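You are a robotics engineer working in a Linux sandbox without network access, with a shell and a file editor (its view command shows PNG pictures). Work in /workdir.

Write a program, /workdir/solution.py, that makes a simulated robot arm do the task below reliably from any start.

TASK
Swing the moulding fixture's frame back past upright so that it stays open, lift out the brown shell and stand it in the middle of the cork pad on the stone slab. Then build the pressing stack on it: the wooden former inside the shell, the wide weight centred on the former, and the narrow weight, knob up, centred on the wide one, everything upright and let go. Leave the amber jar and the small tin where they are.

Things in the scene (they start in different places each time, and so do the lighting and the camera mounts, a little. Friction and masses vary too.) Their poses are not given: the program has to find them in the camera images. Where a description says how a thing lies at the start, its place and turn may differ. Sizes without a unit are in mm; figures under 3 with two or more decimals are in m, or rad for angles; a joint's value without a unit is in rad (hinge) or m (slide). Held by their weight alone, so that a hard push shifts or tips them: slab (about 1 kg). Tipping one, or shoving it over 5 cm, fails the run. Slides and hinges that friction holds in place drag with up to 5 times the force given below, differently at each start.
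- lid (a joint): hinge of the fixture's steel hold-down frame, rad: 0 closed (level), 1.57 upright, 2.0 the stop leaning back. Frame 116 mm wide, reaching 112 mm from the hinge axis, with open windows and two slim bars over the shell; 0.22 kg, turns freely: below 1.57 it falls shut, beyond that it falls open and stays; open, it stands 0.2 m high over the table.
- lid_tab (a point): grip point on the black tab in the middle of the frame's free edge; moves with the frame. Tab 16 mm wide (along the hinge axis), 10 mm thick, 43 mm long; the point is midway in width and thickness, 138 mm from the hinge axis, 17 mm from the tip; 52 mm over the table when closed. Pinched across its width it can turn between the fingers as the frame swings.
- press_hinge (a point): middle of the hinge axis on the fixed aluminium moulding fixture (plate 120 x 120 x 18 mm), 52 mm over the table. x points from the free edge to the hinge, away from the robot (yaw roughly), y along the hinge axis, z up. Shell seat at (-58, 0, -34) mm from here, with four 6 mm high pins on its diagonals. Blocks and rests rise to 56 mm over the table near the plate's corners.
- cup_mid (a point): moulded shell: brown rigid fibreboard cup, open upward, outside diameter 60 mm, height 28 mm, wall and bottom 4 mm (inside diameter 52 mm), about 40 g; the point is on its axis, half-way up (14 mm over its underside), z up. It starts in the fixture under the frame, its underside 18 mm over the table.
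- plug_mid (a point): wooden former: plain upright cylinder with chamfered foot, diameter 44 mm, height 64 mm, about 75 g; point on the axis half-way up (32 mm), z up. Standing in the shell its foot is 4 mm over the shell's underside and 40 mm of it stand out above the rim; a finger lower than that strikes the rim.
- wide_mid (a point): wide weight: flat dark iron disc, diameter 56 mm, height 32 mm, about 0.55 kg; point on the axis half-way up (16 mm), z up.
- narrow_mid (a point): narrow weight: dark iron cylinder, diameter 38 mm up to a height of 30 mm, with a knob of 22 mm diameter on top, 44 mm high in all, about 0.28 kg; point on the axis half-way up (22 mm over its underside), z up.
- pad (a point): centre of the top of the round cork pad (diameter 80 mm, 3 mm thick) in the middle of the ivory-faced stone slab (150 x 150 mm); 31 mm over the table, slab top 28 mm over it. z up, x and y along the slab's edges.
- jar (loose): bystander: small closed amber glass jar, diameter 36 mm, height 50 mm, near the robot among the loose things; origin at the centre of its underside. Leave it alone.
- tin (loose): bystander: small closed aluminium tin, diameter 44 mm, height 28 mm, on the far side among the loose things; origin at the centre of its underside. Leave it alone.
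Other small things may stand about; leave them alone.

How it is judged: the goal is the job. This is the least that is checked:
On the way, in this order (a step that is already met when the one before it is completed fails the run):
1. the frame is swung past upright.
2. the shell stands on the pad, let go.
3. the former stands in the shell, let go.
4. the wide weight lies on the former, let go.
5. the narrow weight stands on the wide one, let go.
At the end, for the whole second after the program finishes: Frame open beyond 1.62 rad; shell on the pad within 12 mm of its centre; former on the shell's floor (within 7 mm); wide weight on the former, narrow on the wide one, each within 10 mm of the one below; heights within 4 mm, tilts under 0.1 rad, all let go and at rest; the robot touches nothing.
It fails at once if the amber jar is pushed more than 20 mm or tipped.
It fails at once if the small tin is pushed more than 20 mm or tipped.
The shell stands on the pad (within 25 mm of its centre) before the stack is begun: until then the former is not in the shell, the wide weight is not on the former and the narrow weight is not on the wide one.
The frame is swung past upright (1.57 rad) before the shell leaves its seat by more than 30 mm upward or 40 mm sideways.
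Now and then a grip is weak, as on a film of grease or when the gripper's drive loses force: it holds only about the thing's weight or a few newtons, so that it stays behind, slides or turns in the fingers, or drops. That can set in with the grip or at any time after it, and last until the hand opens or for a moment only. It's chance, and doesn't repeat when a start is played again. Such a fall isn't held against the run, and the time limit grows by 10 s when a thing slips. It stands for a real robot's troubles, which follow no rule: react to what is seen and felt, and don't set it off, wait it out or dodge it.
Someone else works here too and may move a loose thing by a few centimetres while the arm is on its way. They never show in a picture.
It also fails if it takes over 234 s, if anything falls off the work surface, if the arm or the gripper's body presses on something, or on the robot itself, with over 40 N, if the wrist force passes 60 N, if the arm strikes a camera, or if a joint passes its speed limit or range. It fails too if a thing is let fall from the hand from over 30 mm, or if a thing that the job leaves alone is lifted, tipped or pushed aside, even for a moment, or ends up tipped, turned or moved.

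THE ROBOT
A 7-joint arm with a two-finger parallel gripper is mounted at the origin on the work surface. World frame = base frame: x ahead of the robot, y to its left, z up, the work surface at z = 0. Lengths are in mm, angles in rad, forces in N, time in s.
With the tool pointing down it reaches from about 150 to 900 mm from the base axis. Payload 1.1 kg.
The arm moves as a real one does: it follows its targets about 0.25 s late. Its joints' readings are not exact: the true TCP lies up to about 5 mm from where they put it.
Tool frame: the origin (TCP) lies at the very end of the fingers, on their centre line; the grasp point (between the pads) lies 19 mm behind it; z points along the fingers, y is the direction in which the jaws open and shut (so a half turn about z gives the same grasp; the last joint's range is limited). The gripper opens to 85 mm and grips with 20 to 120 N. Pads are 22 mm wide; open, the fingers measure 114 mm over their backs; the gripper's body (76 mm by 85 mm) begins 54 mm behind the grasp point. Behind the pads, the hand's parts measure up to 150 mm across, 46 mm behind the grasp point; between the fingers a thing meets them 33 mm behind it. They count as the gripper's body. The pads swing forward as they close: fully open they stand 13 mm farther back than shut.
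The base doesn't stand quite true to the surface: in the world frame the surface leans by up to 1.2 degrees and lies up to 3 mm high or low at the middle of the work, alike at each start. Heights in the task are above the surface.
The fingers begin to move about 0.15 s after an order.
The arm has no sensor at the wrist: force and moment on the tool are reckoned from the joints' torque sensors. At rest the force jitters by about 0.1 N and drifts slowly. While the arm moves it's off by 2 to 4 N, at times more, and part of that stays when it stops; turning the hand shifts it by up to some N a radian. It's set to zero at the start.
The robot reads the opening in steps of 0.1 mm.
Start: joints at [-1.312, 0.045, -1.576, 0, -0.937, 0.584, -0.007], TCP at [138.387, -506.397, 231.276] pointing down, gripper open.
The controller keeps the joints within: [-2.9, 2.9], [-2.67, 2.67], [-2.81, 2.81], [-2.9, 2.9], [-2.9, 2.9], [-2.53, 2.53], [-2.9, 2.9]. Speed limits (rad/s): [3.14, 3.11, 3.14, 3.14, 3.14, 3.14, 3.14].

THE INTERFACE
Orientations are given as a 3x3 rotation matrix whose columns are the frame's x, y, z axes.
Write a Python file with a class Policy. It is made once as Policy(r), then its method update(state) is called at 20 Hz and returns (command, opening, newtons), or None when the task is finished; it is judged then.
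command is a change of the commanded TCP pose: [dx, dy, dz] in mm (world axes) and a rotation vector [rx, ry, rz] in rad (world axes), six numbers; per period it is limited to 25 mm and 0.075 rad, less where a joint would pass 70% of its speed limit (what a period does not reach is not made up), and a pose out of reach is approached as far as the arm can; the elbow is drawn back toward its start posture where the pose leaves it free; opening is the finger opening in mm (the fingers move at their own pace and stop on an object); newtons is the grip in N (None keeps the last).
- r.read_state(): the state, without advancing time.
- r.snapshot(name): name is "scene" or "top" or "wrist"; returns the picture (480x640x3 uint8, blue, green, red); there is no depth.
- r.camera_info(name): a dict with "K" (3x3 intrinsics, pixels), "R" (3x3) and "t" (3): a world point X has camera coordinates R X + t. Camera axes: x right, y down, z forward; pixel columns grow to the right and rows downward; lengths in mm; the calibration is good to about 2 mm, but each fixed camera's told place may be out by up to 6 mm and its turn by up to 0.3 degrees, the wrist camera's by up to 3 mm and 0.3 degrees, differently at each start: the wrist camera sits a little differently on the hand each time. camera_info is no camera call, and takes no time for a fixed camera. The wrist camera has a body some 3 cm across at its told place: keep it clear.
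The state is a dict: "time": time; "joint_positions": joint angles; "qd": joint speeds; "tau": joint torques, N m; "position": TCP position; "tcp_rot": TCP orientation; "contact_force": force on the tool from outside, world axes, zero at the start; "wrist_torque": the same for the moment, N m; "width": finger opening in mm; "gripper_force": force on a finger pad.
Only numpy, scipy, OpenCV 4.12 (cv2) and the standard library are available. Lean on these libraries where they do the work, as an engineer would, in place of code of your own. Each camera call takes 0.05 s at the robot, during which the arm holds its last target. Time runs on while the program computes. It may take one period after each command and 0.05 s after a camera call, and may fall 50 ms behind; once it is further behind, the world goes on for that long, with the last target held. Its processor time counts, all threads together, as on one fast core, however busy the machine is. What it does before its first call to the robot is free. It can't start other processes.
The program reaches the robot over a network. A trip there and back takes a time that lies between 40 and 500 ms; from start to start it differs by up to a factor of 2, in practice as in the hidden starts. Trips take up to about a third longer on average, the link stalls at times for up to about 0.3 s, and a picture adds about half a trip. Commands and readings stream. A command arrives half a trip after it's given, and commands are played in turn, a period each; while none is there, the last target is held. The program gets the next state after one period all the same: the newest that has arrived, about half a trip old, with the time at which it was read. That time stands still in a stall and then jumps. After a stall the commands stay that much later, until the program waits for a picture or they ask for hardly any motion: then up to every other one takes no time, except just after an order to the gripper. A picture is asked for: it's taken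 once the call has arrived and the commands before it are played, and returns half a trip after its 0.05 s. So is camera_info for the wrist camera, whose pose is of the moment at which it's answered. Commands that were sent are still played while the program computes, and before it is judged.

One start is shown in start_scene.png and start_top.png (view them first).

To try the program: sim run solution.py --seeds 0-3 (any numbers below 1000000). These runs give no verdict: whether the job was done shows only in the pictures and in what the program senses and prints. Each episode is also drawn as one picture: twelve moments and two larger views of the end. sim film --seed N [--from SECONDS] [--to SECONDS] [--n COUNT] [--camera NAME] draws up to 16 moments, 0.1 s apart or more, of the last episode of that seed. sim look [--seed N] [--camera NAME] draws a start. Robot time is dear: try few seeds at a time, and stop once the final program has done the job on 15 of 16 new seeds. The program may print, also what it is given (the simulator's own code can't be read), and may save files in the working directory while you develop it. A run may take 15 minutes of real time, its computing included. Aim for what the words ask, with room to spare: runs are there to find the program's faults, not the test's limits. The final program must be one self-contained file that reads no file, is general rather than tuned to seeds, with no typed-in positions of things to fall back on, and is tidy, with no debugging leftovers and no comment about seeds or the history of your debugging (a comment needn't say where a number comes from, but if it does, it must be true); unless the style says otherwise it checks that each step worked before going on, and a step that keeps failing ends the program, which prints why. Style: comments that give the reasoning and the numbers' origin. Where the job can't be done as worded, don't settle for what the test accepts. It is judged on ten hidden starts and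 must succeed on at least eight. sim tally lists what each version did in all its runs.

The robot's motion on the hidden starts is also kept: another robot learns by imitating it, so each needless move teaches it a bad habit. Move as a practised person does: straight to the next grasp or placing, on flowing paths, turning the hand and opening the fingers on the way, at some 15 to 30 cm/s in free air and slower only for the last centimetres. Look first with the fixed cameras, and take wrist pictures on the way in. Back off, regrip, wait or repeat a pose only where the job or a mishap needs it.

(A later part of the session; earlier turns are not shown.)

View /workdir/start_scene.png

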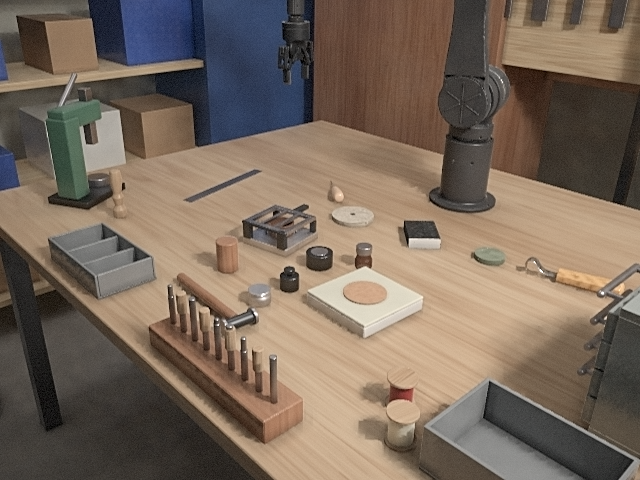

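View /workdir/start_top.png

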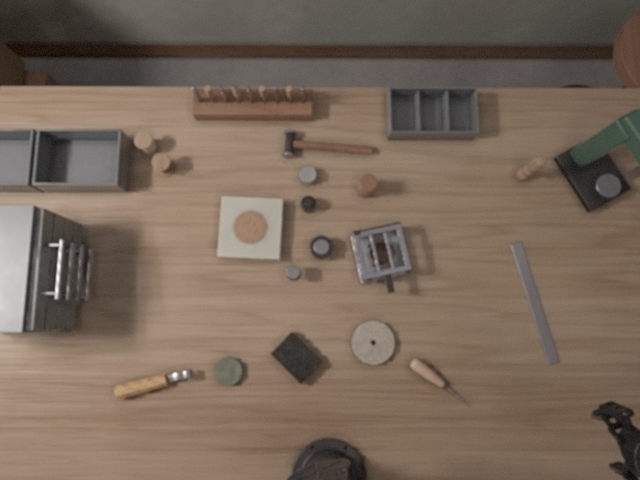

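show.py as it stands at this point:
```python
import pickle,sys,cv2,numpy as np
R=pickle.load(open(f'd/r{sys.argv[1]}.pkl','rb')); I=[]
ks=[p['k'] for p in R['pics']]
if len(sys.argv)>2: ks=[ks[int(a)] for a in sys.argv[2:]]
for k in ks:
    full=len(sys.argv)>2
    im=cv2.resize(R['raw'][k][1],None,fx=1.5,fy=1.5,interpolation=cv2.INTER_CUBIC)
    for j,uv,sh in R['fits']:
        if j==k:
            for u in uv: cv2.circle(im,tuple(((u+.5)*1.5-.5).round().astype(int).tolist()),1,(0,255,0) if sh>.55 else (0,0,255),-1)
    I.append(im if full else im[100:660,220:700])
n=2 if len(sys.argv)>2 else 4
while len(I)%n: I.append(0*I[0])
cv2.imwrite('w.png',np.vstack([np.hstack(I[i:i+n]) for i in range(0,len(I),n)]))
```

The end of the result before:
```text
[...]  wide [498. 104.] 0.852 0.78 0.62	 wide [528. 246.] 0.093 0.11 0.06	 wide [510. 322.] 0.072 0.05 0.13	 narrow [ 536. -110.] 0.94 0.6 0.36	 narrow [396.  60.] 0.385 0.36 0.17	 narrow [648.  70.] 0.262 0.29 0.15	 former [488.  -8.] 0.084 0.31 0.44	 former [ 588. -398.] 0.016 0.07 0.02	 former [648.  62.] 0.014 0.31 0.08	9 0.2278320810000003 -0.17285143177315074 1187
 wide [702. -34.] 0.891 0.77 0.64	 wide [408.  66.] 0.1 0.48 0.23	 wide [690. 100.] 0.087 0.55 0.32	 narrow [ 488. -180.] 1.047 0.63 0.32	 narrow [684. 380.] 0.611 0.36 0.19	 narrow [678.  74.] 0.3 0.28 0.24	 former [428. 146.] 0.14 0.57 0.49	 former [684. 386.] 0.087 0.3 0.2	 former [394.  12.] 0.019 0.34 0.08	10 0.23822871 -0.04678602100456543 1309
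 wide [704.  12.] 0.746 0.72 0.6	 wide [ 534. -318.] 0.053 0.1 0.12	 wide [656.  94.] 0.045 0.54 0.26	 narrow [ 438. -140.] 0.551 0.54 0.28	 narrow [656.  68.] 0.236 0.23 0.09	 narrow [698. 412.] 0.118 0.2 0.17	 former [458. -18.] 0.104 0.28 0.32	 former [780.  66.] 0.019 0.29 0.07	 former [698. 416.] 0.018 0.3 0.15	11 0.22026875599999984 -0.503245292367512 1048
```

```bash
cd /workdir; sed -i '/print("DBG", name, xy/d' solution.py; sim run dev.py --seeds 0; python3 show.py 0
```

View /workdir/w.png

```text
seed 0: ran (26.74 s, 0.28 s of it while the program computed)
  peaks (forces smoothed over 0.04 s; joint_speed as a share of its limit): {'wrist_N': 28.81, 'joint_speed': 0.37}
  printed:
    DBG mount [0.95 0.13 0.92] [ 0.   -0.52 -0.    0.52] [181.05 304.74 405.05 303.72]
    DBG travel spare 40.7 apex 241.0
    DBG look 6.06 [-0.49 -1.78  1.05]
    DBG frame [502.8 349.2  57.4] [-6.6  1.2  5.4] 0.78
    DBG closed 15.481 24.04395148900221 [ -7.3 -14.3  18.4]
    DBG attitude 0.15 0.0 gap 17.1
    DBG travel spare 3.0 apex 188.0
    DBG look 11.45 [ 0.95 -0.19  1.54]
    DBG locate shell [441.4 338.6  18.4] moved [-4.1 -2.4 -4.7] 0.87 0.73
    DBG closed 58.19499999999999 26.950711752288043 [ -7.2 -11.2  19.1]
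    DBG attitude -0.74 0.0 gap 106.2
    DBG travel spare 0.8 apex 104.0
    DBG look 16.2 [-0.37  1.34  1.1 ]
    DBG load shell [ 0.3  0.1 -0.7] [0.056 0.001 0.002] 0.62
    DBG locate pad [ 492.8 -153.6   26.6] moved [ 7.3 -4.6 -5.8] 0.93 0.56
    DBG touch shell 16.0 [ 0.64 -0.81  3.59]
    DBG touched shell 16.0 [ 0.64 -0.81  3.59]
    DBG attitude -1.53 0.0 gap 18.9
    DBG travel spare 2.0 apex 118.0
    DBG look 20.15 [ 0.62 -1.61  1.25]
    DBG locate former [430.8  66.5  -5.6] moved [ 5.2  3.5 -5.4] 0.86 0.46
    DBG closed 43.392 25.65142571926117 [-1.7 -0.2 12.6]
    DBG attitude -1.53 -0.0 gap inf
    DBG travel spare 3.0 apex 130.0
    DBG look 23.73 [-0.7   1.08  0.5 ]
    DBG load former [ 8.2 -0.9 17.9] [-0.199 -0.001  0.021] 0.54
    DBG locate shell [ 497.8 -156.6   30.7] moved [ 4.3 -2.2  0.5] 0.53 0.54
    Mishap the shell is not where it was
    DBG look 25.34 [ 0.27 -0.35  0.74]
    rec 0 cpu>0.1: [0.32]
seed 0 drawn, picture: /workdir/pics/film_14_0.png
1 run
```

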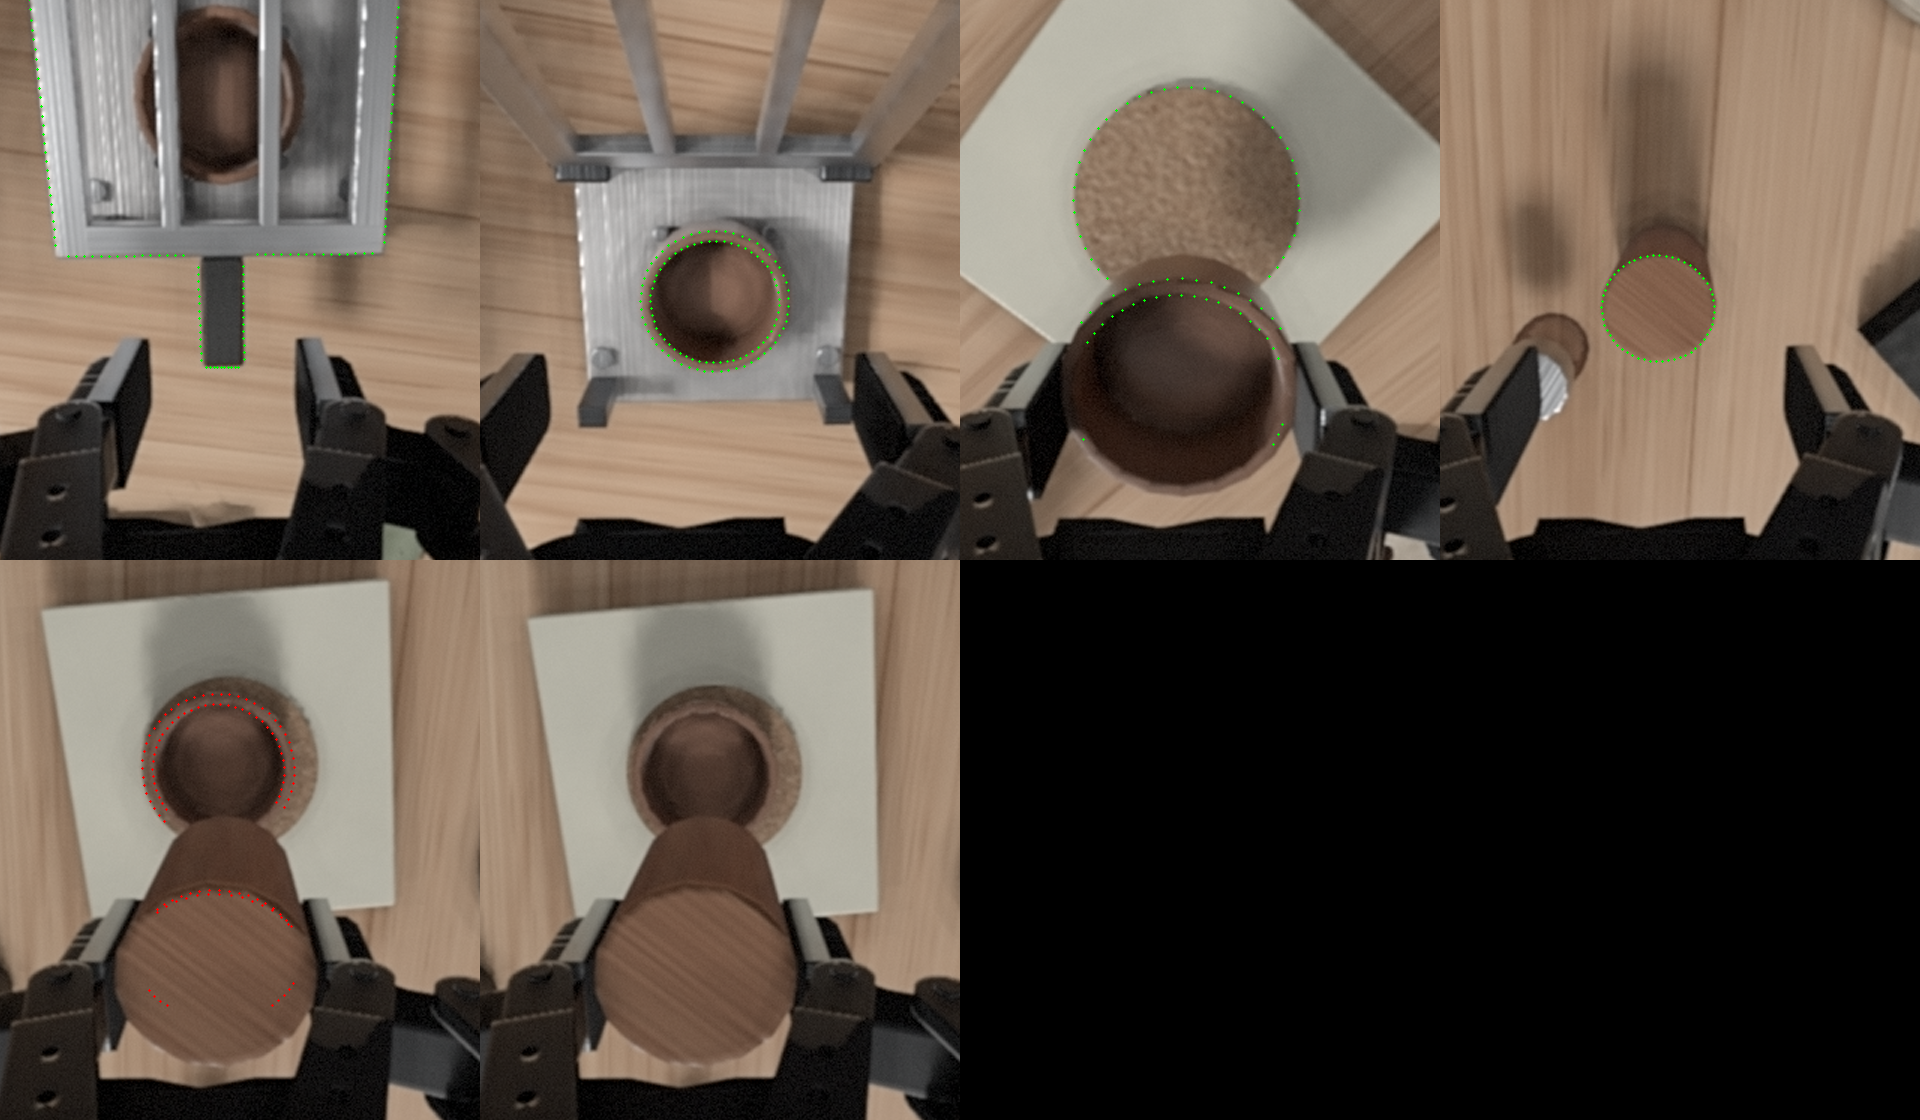

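```bash
cd /workdir; cat > lg.py <<'E'
import pickle,sys,numpy as np
np.set_printoptions(precision=1,suppress=True,linewidth=200)
R=pickle.load(open(f'd/r{sys.argv[1]}.pkl','rb'))
k=int(sys.argv[4]) if len(sys.argv)>4 else 1
for st,p,y,t,o,l,c in R['log'][::k]:
    if float(sys.argv[2])<=st['time']<=float(sys.argv[3]): print('%.2f'%st['time'],p,'%.2f %.2f'%(y,t),st['position']-p,'F',st['contact_force'],o,'%.1f %.1f'%(st['width'],st['gripper_force']),'qd %.3f'%abs(st['qd']).max(),l)
E
python3 lg.py 0 4.9 11.6; python3 lg.py 0 22.8 25
```

```text
4.91 [356.3 270.4 111.8] 0.12 0.00 [ -38.8 -128.8   23.3] F [-5.7 -2.6 -0.8] 40 40.0 0.0 qd 0.530 None
4.94 [359.6 282.3 110.1] 0.13 0.00 [ -40.  -133.    23.6] F [-7.3 -2.1 -1.1] 40 40.0 0.0 qd 0.517 None
5.01 [362.7 293.3 108.6] 0.13 0.00 [ -38.7 -128.7   22.2] F [-6.  -2.4 -0.8] 40 40.0 0.0 qd 0.491 None
5.05 [365.4 302.9 107.5] 0.14 0.00 [ -38.6 -128.5   21.6] F [-6.3 -2.8 -1. ] 40 40.0 0.0 qd 0.493 None
5.10 [367.7 311.1 106.6] 0.14 0.00 [ -37.4 -124.9   20.4] F [-7.1 -2.8 -0.3] 40 40.0 0.0 qd 0.501 None
5.15 [369.6 317.7 106. ] 0.14 0.00 [ -35.6 -119.5   19. ] F [-7.8 -2.8  0.7] 40 40.0 0.0 qd 0.509 None
5.21 [371.  322.7 105.5] 0.14 0.00 [ -32.6 -110.4   17. ] F [-6.9 -3.1 -0.3] 40 40.0 0.0 qd 0.517 None
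5.26 [371.9 326.  105.3] 0.14 0.00 [ -29.8 -101.4   15.3] F [-5.9 -3.7  0.6] 40 40.0 0.0 qd 0.521 None
5.29 [372.4 328.  105.1] 0.14 0.00 [-28.  -95.3  14.1] F [-5.8 -2.4 -0.3] 40 40.0 0.0 qd 0.524 None
5.35 [372.7 328.8 105. ] 0.14 0.00 [-24.2 -82.   12. ] F [-6.1 -3.4  0.7] 40 40.0 0.0 qd 0.522 None
5.40 [372.8 329.1 105. ] 0.14 0.00 [-21.  -70.5  10.2] F [-6.6 -3.8 -1.7] 40 40.0 0.0 qd 0.507 None
5.46 [372.8 329.1 105. ] 0.14 0.00 [-17.3 -57.1   8.2] F [-6.6 -2.9 -1.1] 40 40.0 0.0 qd 0.475 None
5.50 [372.8 329.1 105. ] 0.14 0.00 [-14.9 -48.2   6.9] F [-6.3 -2.7 -1.5] 40 40.0 0.0 qd 0.442 None
5.53 [372.8 329.1 105. ] 0.14 0.00 [-13.1 -41.6   6. ] F [-6.3 -3.2 -1.6] 40 40.0 0.0 qd 0.411 None
5.60 [372.8 329.1 105. ] 0.14 0.00 [-10.  -29.9   4.4] F [-6.6 -1.8 -0.2] 40 40.0 0.0 qd 0.337 None
5.66 [372.  329.1 103.7] 0.14 0.00 [ -6.9 -21.5   4.7] F [-5.5 -3.8 -0.5] 40 40.0 0.0 qd 0.272 None
6.17 [370.9 329.1 101.5] 0.14 0.00 [ 1.6 -1.2  4.4] F [-6.3 -2.6 -1.1] 40 40.0 0.0 qd 0.011 None
6.21 [369.6 329.1  97.8] 0.14 0.00 [ 3.  -1.1  8.1] F [-5.8 -3.3 -1.3] 40 40.0 0.0 qd 0.009 None
6.26 [368.2 329.2  92.4] 0.14 0.00 [ 4.5 -1.  13.5] F [-5.9 -3.3 -1.6] 40 40.0 0.0 qd 0.007 None
6.31 [367.1 329.2  85.5] 0.14 0.00 [ 5.6 -0.8 20.3] F [-6.1 -2.9 -1.5] 40 40.0 0.0 qd 0.005 None
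6.37 [366.5 329.2  77.8] 0.14 0.00 [ 6.2 -0.8 27.9] F [-5.8 -3.  -1.2] 40 40.0 0.0 qd 0.003 None
6.41 [366.3 329.2  70.3] 0.14 0.00 [ 6.5 -0.7 35.4] F [-5.7 -3.1 -1.1] 40 40.0 0.0 qd 0.003 None
6.47 [366.3 329.2  63.9] 0.15 0.00 [ 6.5 -0.7 41.8] F [-6.1 -3.  -0.7] 40 40.0 0.0 qd 0.003 None
6.51 [366.3 329.2  58.8] 0.15 0.00 [ 6.4 -0.6 46.8] F [-6.2 -3.3 -0.6] 40 40.0 0.0 qd 0.007 None
6.55 [366.3 329.2  54.7] 0.15 0.00 [ 6.4 -0.3 50.8] F [-6.3 -3.3 -0.8] 40 40.0 0.0 qd 0.013 None
6.61 [366.3 329.2  51.2] 0.15 0.00 [ 6.4  0.2 54. ] F [-6.3 -3.2 -0.3] 40 40.0 0.0 qd 0.035 None
6.67 [366.3 329.2  48.3] 0.15 0.00 [ 6.3  1.1 55. ] F [-6.1 -2.1  0.4] 40 40.0 0.0 qd 0.112 None
6.71 [366.3 329.2  46.2] 0.15 0.00 [ 5.8  1.4 54.1] F [-5.5 -2.3  0.1] 40 40.0 0.0 qd 0.128 None
6.75 [366.3 329.2  45.2] 0.15 0.00 [ 4.8  1.3 51. ] F [-6.6 -2.6  0.7] 40 40.0 0.0 qd 0.153 None
6.81 [366.3 329.2  44.8] 0.15 0.00 [ 3.2  0.8 44.1] F [-6.6 -3.  -0.3] 40 40.0 0.0 qd 0.163 None
6.86 [366.3 329.2  44.8] 0.15 0.00 [ 2.   0.4 37.3] F [-6.7 -2.2  0.3] 0.0 40.0 0.0 qd 0.157 None
6.91 [366.3 329.2  44.8] 0.15 0.00 [ 1.1 -0.1 30.5] F [-6.8 -2.8  0.1] 0.0 40.0 0.0 qd 0.149 None
6.97 [366.3 329.2  44.8] 0.15 0.00 [ 0.4 -0.4 23.4] F [-6.8 -3.2 -0.8] 0.0 40.0 0.0 qd 0.139 None
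7.02 [366.3 329.2  44.8] 0.15 0.00 [ 0.1 -0.6 18.2] F [-6.1 -3.4 -1.2] 0.0 40.0 0.0 qd 0.124 None
7.07 [366.3 329.2  44.8] 0.15 0.00 [-0.1 -0.6 13.7] F [-6.9 -2.5 -0.6] 0.0 40.0 0.0 qd 0.107 None
7.11 [366.3 329.2  44.8] 0.15 0.00 [-0.1 -0.6 10.5] F [-6.9 -2.5 -0.3] 0.0 40.0 0.0 qd 0.092 None
7.15 [366.3 329.2  44.8] 0.15 0.00 [-0.1 -0.6  8. ] F [-6.7 -3.9  0.2] 0.0 40.0 0.0 qd 0.075 None
7.20 [366.3 329.2  44.8] 0.15 0.00 [-0.1 -0.6  5.5] F [-5.5 -1.5 -1. ] 0.0 40.0 0.0 qd 0.055 None
7.27 [366.3 329.2  44.8] 0.15 0.00 [-0.  -0.5  3.5] F [-5.8 -2.4 -0.6] 0.0 38.6 0.0 qd 0.035 None
7.31 [366.3 329.2  44.8] 0.15 0.00 [ 0.  -0.5  2.7] F [-5.7 -4.2 -1.1] 0.0 32.9 0.0 qd 0.026 None
7.35 [366.3 329.2  44.8] 0.15 0.00 [ 0.1 -0.4  2.2] F [-6.1 -3.9 -0.6] 0.0 26.7 0.0 qd 0.019 None
7.42 [366.3 329.2  44.8] 0.15 0.00 [ 0.3 -2.3  1.8] F [  0.4 -29.6  17.8] 0.0 16.9 13.7 qd 0.169 None
7.46 [366.3 329.2  44.8] 0.15 0.00 [ 0.6 -3.3  1.9] F [-11.  -11.8  18.4] 0.0 15.5 24.0 qd 0.015 None
7.52 [366.3 329.2  44.8] 0.15 0.00 [ 0.6 -3.2  1.9] F [ -7.4 -14.3  18.2] 0.0 15.5 24.0 qd 0.001 None
7.56 [366.3 329.2  46.4] 0.15 0.00 [ 0.6 -3.2  0.3] F [ -7.3 -14.3  18.4] 0.0 15.5 24.0 qd 0.001 None
7.60 [366.4 329.2  48.8] 0.15 0.00 [ 0.5 -3.2 -2.1] F [ -7.4 -14.3  18.4] 0.0 15.5 24.0 qd 0.000 None
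7.66 [366.6 329.2  52.7] 0.15 0.00 [ 0.3 -3.2 -6. ] F [ -7.3 -14.   18.3] 0.0 15.5 24.0 qd 0.001 None
7.71 [367.  329.2  58.4] 0.15 0.00 [ -0.2  -3.2 -11.7] F [ -7.4 -14.2  18.4] 0.0 15.5 24.0 qd 0.001 None
7.77 [367.9 329.3  65.5] 0.15 0.00 [ -1.1  -3.3 -18.8] F [ -7.2 -14.2  18.3] 0.0 15.5 24.0 qd 0.001 None
7.82 [369.3 329.5  73.4] 0.15 0.00 [ -2.5  -3.5 -26.7] F [ -7.3 -13.9  18.3] 0.0 15.5 24.0 qd 0.002 None
7.86 [371.3 329.7  81.6] 0.15 0.00 [ -4.4  -3.7 -34.9] F [ -7.4 -14.2  18.3] 0.0 15.5 24.0 qd 0.001 None
7.92 [373.8 330.1  89.7] 0.15 0.00 [ -6.9  -4.  -43.1] F [ -7.4 -13.8  18.3] 0.0 15.5 24.0 qd 0.001 None
7.95 [376.7 330.5  97.7] 0.15 0.00 [ -9.9  -4.4 -51. ] F [ -7.2 -14.   18.3] 0.0 15.5 24.0 qd 0.001 None
8.00 [380.2 330.9 105.4] 0.15 0.00 [-13.3  -4.9 -58.7] F [ -7.  -13.7  18.2] 0.0 15.5 24.0 qd 0.006 None
8.05 [384.  331.4 113. ] 0.15 0.00 [-17.2  -5.4 -66.2] F [ -4.4 -11.8  15.4] 0.0 15.5 23.7 qd 0.009 None
8.11 [388.4 332.  120.2] 0.15 0.00 [-21.6  -6.1 -73. ] F [-0.  -8.7 -3.4] 0.0 15.5 21.5 qd 0.036 None
8.15 [393.2 332.7 127.2] 0.15 0.00 [-26.4  -6.7 -78.7] F [ 0.1 -8.8 -4.2] 0.0 15.5 21.4 qd 0.064 None
8.21 [398.4 333.4 133.9] 0.15 0.00 [-31.5  -7.5 -81.2] F [  0.3 -10.6  -4.1] 0.0 15.5 21.4 qd 0.142 None
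8.27 [404.  334.2 140.2] 0.15 0.00 [-36.6  -8.3 -81.1] F [-1.5 -9.4 -5.3] 0.0 15.5 21.4 qd 0.181 None
8.31 [409.9 335.  146.2] 0.15 0.00 [-42.   -9.3 -81.7] F [-4.  -8.8 -4.4] 0.0 15.5 21.4 qd 0.199 None
8.36 [416.3 335.9 151.8] 0.15 0.00 [-47.2 -10.1 -80.3] F [-4.7 -9.  -5.3] 0.0 15.5 21.5 qd 0.215 None
8.42 [422.9 336.9 157. ] 0.15 0.00 [-52.  -10.9 -77.1] F [-6.9 -9.8 -4.3] 0.0 15.5 21.6 qd 0.241 None
8.47 [429.9 337.9 161.7] 0.15 0.00 [-56.8 -11.8 -74.5] F [ -6.5 -10.2  -4.8] 0.0 15.5 21.8 qd 0.265 None
8.50 [437.1 338.9 166.1] 0.15 0.00 [-62.4 -12.6 -74. ] F [-7.6 -8.6 -4.2] 0.0 15.5 22.0 qd 0.280 None
8.57 [444.6 340.  169.9] 0.15 0.00 [-65.9 -13.3 -68.2] F [ -9.5 -10.8  -2.8] 0.0 15.5 22.5 qd 0.308 None
8.62 [452.3 341.1 173.3] 0.15 0.00 [-70.1 -14.1 -64.5] F [-11.1 -11.9  -3. ] 0.0 15.5 23.0 qd 0.324 None
8.64 [460.2 342.2 176.2] 0.15 0.00 [-75.9 -14.9 -63.7] F [-11.  -10.5  -1.4] 0.0 15.5 23.3 qd 0.332 None
8.70 [468.2 343.4 178.6] 0.15 0.00 [-78.3 -15.3 -56.9] F [ -9.2 -14.   -2. ] 0.0 15.5 23.9 qd 0.355 None
8.76 [476.4 344.6 180.6] 0.15 0.00 [-80.3 -15.8 -50.3] F [ -8.1 -16.2  -3.1] 0.0 15.5 24.6 qd 0.372 None
8.81 [484.7 345.8 181.9] 0.15 0.00 [-83.  -16.3 -45.2] F [-10.6 -15.2  -1.4] 0.0 15.5 25.4 qd 0.386 None
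8.85 [493.  347.  182.8] 0.15 0.00 [-86.6 -16.9 -41.1] F [-11.1 -15.3   0. ] 0.0 15.5 26.2 qd 0.394 None
8.91 [501.4 348.2 183.2] 0.15 0.00 [-88.  -17.3 -35. ] F [-11.9 -16.3   1.9] 0.0 15.5 27.6 qd 0.404 None
8.97 [509.8 349.5 183. ] 0.15 0.00 [-89.  -17.5 -28.8] F [-13.5 -16.8   3.5] 0.0 15.5 29.1 qd 0.415 None
9.01 [518.2 350.7 182.3] 0.15 0.00 [-91.8 -18.  -24.2] F [-15.8 -17.2   4.6] 0.0 15.5 30.2 qd 0.420 None
9.05 [526.2 351.9 181.2] 0.15 0.00 [-94.  -18.4 -19.4] F [-15.6 -16.7   5.3] 0.0 15.5 31.3 qd 0.426 None
9.12 [533.2 352.9 179.8] 0.15 0.00 [-91.6 -18.2 -12.8] F [-15.3 -16.    9.1] 0.0 15.6 32.9 qd 0.433 None
9.17 [538.8 353.7 178.5] 0.15 0.00 [-89.9 -18.   -8.1] F [-15.8 -15.4  10.4] 0.0 15.6 34.1 qd 0.434 None
9.21 [542.6 354.3 177.4] 0.15 0.00 [-87.4 -17.7  -4.4] F [-16.5 -16.5  11.7] 0.0 15.6 35.2 qd 0.433 None
9.25 [545.  354.6 176.6] 0.15 0.00 [-83.2 -17.1  -1.3] F [-15.7 -18.3  14. ] 0.0 15.6 36.3 qd 0.431 None
9.30 [546.1 354.8 176.3] 0.15 0.00 [-76.1 -16.    1.4] F [-15.6 -19.6  16.4] 0.0 15.6 37.7 qd 0.432 None
9.36 [546.6 354.9 176.1] 0.15 0.00 [-66.4 -14.6   3.7] F [-12.7 -20.   18.2] 0.0 15.6 39.0 qd 0.430 None
9.42 [546.6 354.9 176.1] 0.15 0.00 [-56.1 -13.1   5.2] F [-11.9 -23.9  19.9] 0.0 15.6 40.1 qd 0.421 None
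9.45 [546.6 354.9 176.1] 0.15 0.00 [-50.  -12.2   5.7] F [-10.9 -23.1  19.8] 0.0 15.6 40.3 qd 0.407 None
9.45 [546.6 354.9 176.1] 0.15 0.00 [-50.  -12.2   5.7] F [-10.9 -23.1  19.8] 0.0 15.6 40.3 qd 0.407 None
9.57 [546.6 354.9 176.1] 0.15 0.00 [-29.5  -9.1   5.5] F [ -8.  -21.8  20.2] 45 15.6 40.9 qd 0.335 None
9.61 [546.6 354.9 176.1] 0.15 0.00 [-23.3  -8.2   4.9] F [ -7.4 -23.1  18.2] 45 15.6 40.6 qd 0.289 None
9.65 [546.6 354.9 176.1] 0.15 0.00 [-17.9  -7.4   4.1] F [ -6.8 -23.2  18.7] 45 15.6 40.6 qd 0.244 None
9.71 [546.6 354.9 176.1] 0.15 0.00 [-12.   -6.5   3. ] F [ -5.8 -21.8  17.8] 45 15.6 40.4 qd 0.178 None
9.76 [546.6 354.9 176.1] 0.15 0.00 [-8.5 -6.   2.2] F [ -4.7 -21.4  17.5] 45 15.6 40.0 qd 0.126 None
9.82 [546.5 354.9 177.6] 0.15 0.00 [-5.6 -5.6 -0. ] F [ -3.5 -20.5  17.2] 45 15.6 39.6 qd 0.080 None
9.87 [546.1 354.8 180.1] 0.15 0.00 [-3.7 -5.3 -2.8] F [ -4.8 -20.4  15.6] 45 15.6 39.4 qd 0.054 None
9.92 [544.8 354.6 183.4] 0.15 0.00 [-1.5 -4.9 -6.3] F [ -4.7 -21.   17.4] 45 15.6 39.3 qd 0.036 None
9.96 [541.9 354.2 186.3] 0.15 0.00 [ 2.  -4.  -9.7] F [-6.1 -7.7  2.7] 45 18.0 1.2 qd 0.072 None
10.00 [537.4 353.6 187.5] 0.15 0.00 [  7.3  -1.9 -11.7] F [-6.6 -4.4 -0.9] 45 24.0 0.0 qd 0.057 None
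10.06 [531.6 352.8 186.2] 0.15 0.00 [ 12.9  -0.1 -11.6] F [-6.3 -2.  -0.2] 45 32.5 0.0 qd 0.026 None
10.12 [524.9 351.9 182.6] 0.15 0.00 [19.6  1.2 -8.4] F [-5.8 -2.1 -0.1] 45 41.2 0.0 qd 0.020 None
10.17 [517.3 350.9 177.3] 0.15 0.00 [27.6  2.6 -2.8] F [-5.7 -2.6 -0.7] 45 44.9 0.0 qd 0.030 None
10.22 [508.9 349.7 170.4] 0.15 0.00 [36.7  4.2  5. ] F [-6.5 -4.3 -1.3] 45 45.0 0.0 qd 0.037 None
10.26 [499.8 348.5 162.2] 0.15 0.00 [46.3  5.9 14.1] F [-6.6 -4.1 -0.6] 45 45.0 0.0 qd 0.040 None
10.32 [490.5 347.2 153.1] 0.15 0.00 [56.4  7.8 24.2] F [-6.  -3.7 -0.5] 45 45.0 0.0 qd 0.017 None
10.35 [481.4 345.9 144.1] 0.15 0.00 [65.2  8.9 33.9] F [-6.3 -3.8 -0.8] 45 45.0 0.0 qd 0.048 None
10.40 [473.2 344.8 135.9] 0.15 0.00 [72.1  9.9 44.5] F [-5.4 -2.4 -1.3] 80 45.0 0.0 qd 0.112 None
10.46 [466.1 343.8 128.7] 0.15 0.00 [76.6 10.8 55. ] F [-4.7 -2.  -1.2] 80 45.0 0.0 qd 0.181 None
10.52 [460.  343.  122.9] 0.15 0.00 [77.3 10.8 62.2] F [-5.9 -2.9 -0.6] 80 45.0 0.0 qd 0.278 None
10.57 [454.9 342.3 118.2] 0.15 0.00 [76.8 10.8 65.5] F [-4.8 -3.7  0.6] 80 45.0 0.0 qd 0.375 None
10.61 [450.9 341.7 114.9] 0.15 0.00 [75.4 10.7 66.2] F [-4.6 -3.2  0.6] 80 45.0 0.0 qd 0.436 None
10.65 [448.2 341.4 112.8] 0.15 0.00 [72.2 10.3 64.6] F [-5.5 -3.   0.5] 80 45.0 0.0 qd 0.490 None
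10.70 [446.5 341.1 111.7] 0.15 0.00 [66.2  9.6 60. ] F [-5.7 -2.7  1.5] 80 45.0 0.0 qd 0.541 None
10.76 [445.8 341.  111.2] 0.15 0.00 [57.3  8.4 52.5] F [-7.1 -3.2  0.6] 80 45.0 0.0 qd 0.556 None
10.82 [445.5 341.  111.1] 0.15 0.00 [47.7  7.1 44.1] F [-6.2 -3.6  0.5] 80 47.5 0.0 qd 0.548 None
10.86 [445.5 341.  111.1] 0.15 0.00 [40.8  6.  37.9] F [-6.4 -2.6 -0.3] 80 53.3 0.0 qd 0.525 None
10.90 [445.5 341.  111.1] 0.15 0.00 [34.1  4.8 31.9] F [-5.5 -2.7 -1.5] 80 59.3 0.0 qd 0.495 None
10.97 [445.5 341.  111.1] 0.15 0.00 [24.2  3.1 23. ] F [-5.5 -3.2 -0.5] 80 68.9 0.0 qd 0.427 None
10.99 [445.5 341.  111.1] 0.15 0.00 [20.9  2.4 20. ] F [-5.7 -2.4 -1.2] 80 72.3 0.0 qd 0.396 None
11.06 [445.2 340.8 109.6] 0.15 0.00 [13.6  1.3 14.9] F [-6.4 -3.5  0.2] 80 79.7 0.0 qd 0.308 None
11.51 [444.8 340.5 107.2] 0.15 0.00 [1.5 0.2 5.1] F [-6.2 -2.7 -1.1] 80 80.0 0.0 qd 0.013 None
11.55 [444.2 340.2 103.4] 0.15 0.00 [2.  0.5 8.8] F [-5.9 -2.3 -0.6] 80 80.0 0.0 qd 0.010 None
22.85 [ 488.7 -115.8  129.3] -1.53 -0.00 [-33.2 108.1 -46.2] F [ 0.1  0.4 -2.2] 0.0 43.4 25.5 qd 0.483 former
22.89 [ 490.3 -120.7  129.5] -1.53 -0.00 [-31.6 103.8 -40.9] F [ 0.9  0.4 -1.6] 0.0 43.4 25.5 qd 0.485 former
22.94 [ 491.3 -123.9  129.4] -1.53 -0.00 [-28.6  95.7 -33.7] F [ 1.4  0.  -0.4] 0.0 43.4 25.5 qd 0.483 former
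22.98 [ 491.9 -125.8  129.1] -1.53 -0.00 [-25.8  88.  -27.9] F [-0.6  0.9 -1. ] 0.0 43.4 25.5 qd 0.480 former
23.02 [ 492.1 -126.5  129. ] -1.53 -0.00 [-22.8  79.1 -22.7] F [ 0.3 -0.4 -1.8] 0.0 43.4 25.5 qd 0.473 former
23.09 [ 492.2 -126.8  129. ] -1.53 -0.00 [-17.9  64.2 -15.4] F [ 0.2 -0.2 -1. ] 0.0 43.4 25.5 qd 0.448 former
23.13 [ 492.2 -126.8  129. ] -1.53 -0.00 [-15.   54.9 -11.4] F [ 1.9  1.  -2.4] 0.0 43.4 25.5 qd 0.424 former
23.18 [ 492.2 -126.8  129. ] -1.53 -0.00 [-11.8  44.5  -7.4] F [-0.8  0.9 -1.2] 0.0 43.4 25.5 qd 0.386 former
23.23 [ 492.2 -126.8  129. ] -1.53 -0.00 [-9.4 36.4 -4.7] F [-0.1  0.6 -0.7] 0.0 43.4 25.5 qd 0.349 former
23.29 [ 492.2 -126.8  129. ] -1.53 -0.00 [-6.2 25.  -1.4] F [ 1.1  1.3 -0.7] 0.0 43.4 25.5 qd 0.284 former
23.34 [ 492.2 -126.8  129. ] -1.53 -0.00 [-4.6 18.2 -0. ] F [ 0.5  0.4 -1.4] 0.0 43.4 25.5 qd 0.230 former
23.77 [ 492.2 -126.8  129. ] -1.53 -0.00 [-0.5  0.8  0.6] F [-0.2 -0.3 -1.4] 0.0 43.4 25.5 qd 0.009 former
23.81 [ 492.2 -126.8  129. ] -1.53 -0.00 [-0.4  0.7  0.6] F [ 0.   0.  -1.4] 0.0 43.4 25.5 qd 0.007 former
23.88 [ 492.2 -126.8  129. ] -1.53 -0.00 [-0.3  0.4  0.6] F [ 0.2  0.  -2. ] 0.0 43.4 25.5 qd 0.005 former
23.93 [ 492.2 -126.8  129. ] -1.53 -0.00 [-0.2  0.2  0.6] F [ 0.4  0.6 -2.2] 0.0 43.4 25.5 qd 0.004 former
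23.99 [ 492.2 -126.8  129. ] -1.53 -0.00 [-0.1  0.1  0.7] F [ 0.1  0.4 -2.5] 0.0 43.4 25.5 qd 0.004 former
24.02 [ 492.2 -126.8  129. ] -1.53 -0.00 [-0.1  0.   0.7] F [ 0.5  0.5 -2.6] 0.0 43.4 25.5 qd 0.004 former
24.06 [ 492.2 -126.8  129. ] -1.53 -0.00 [-0.1 -0.1  0.6] F [ 0.5  0.1 -3. ] 0.0 43.4 25.5 qd 0.002 former
24.06 [ 492.2 -126.8  129. ] -1.53 -0.00 [-0.1 -0.1  0.6] F [ 0.5  0.1 -3. ] 0.0 43.4 25.5 qd 0.002 former
24.06 [ 492.2 -126.8  129. ] -1.53 -0.00 [-0.1 -0.1  0.6] F [ 0.5  0.1 -3. ] 0.0 43.4 25.5 qd 0.002 former
24.06 [ 492.2 -126.8  129. ] -1.53 -0.00 [-0.1 -0.1  0.6] F [ 0.5  0.1 -3. ] 0.0 43.4 25.5 qd 0.002 former
24.06 [ 492.2 -126.8  129. ] -1.53 -0.00 [-0.1 -0.1  0.6] F [ 0.5  0.1 -3. ] 0.0 43.4 25.5 qd 0.002 former
24.32 [ 492.2 -126.8  129. ] -1.53 -0.00 [ 0.  -0.3  0.7] F [ 0.9 -0.1 -2.4] 0.0 43.4 25.5 qd 0.001 former
24.38 [ 492.2 -126.8  129. ] -1.53 -0.00 [ 0.  -0.3  0.7] F [ 1.  -0.5 -2.2] 0.0 43.4 25.5 qd 0.001 former
24.43 [ 492.2 -126.8  129. ] -1.53 -0.00 [ 0.1 -0.3  0.6] F [ 1.3 -0.4 -2.1] 0.0 43.4 25.5 qd 0.001 former
24.48 [ 492.2 -126.8  129. ] -1.53 -0.00 [ 0.1 -0.3  0.7] F [ 0.8 -0.3 -2.1] 0.0 43.4 25.5 qd 0.001 former
24.53 [ 492.2 -126.8  129. ] -1.53 -0.00 [ 0.1 -0.3  0.7] F [ 0.9 -0.3 -2.1] 0.0 43.4 25.5 qd 0.001 former
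24.57 [ 492.2 -126.8  129. ] -1.53 -0.00 [ 0.1 -0.3  0.7] F [ 1.  -0.1 -2.1] 0.0 43.4 25.5 qd 0.001 former
24.64 [ 492.2 -126.8  129. ] -1.53 -0.00 [ 0.1 -0.3  0.7] F [ 0.7 -0.1 -2. ] 0.0 43.4 25.5 qd 0.001 former
24.68 [ 492.2 -126.8  129. ] -1.53 -0.00 [ 0.1 -0.3  0.7] F [ 0.7  0.1 -1.8] 0.0 43.4 25.5 qd 0.001 former
24.73 [ 492.2 -126.8  129. ] -1.53 -0.00 [ 0.1 -0.3  0.7] F [ 0.3 -0.1 -1.8] 0.0 43.4 25.5 qd 0.001 former
24.78 [ 492.2 -126.8  129. ] -1.53 -0.00 [ 0.1 -0.3  0.7] F [ 0.2  0.2 -2. ] 0.0 43.4 25.5 qd 0.001 former
24.84 [ 492.2 -126.8  129. ] -1.53 -0.00 [ 0.1 -0.3  0.7] F [ 0.7  0.2 -1.6] 0.0 43.4 25.5 qd 0.001 former
24.88 [ 492.2 -126.8  129. ] -1.53 -0.00 [ 0.2 -0.3  0.7] F [ 0.4  0.2 -1.8] 0.0 43.4 25.5 qd 0.000 former
24.93 [ 492.2 -126.8  129. ] -1.53 -0.00 [ 0.2 -0.3  0.7] F [ 0.3  0.3 -1.9] 0.0 43.4 25.5 qd 0.001 former
```

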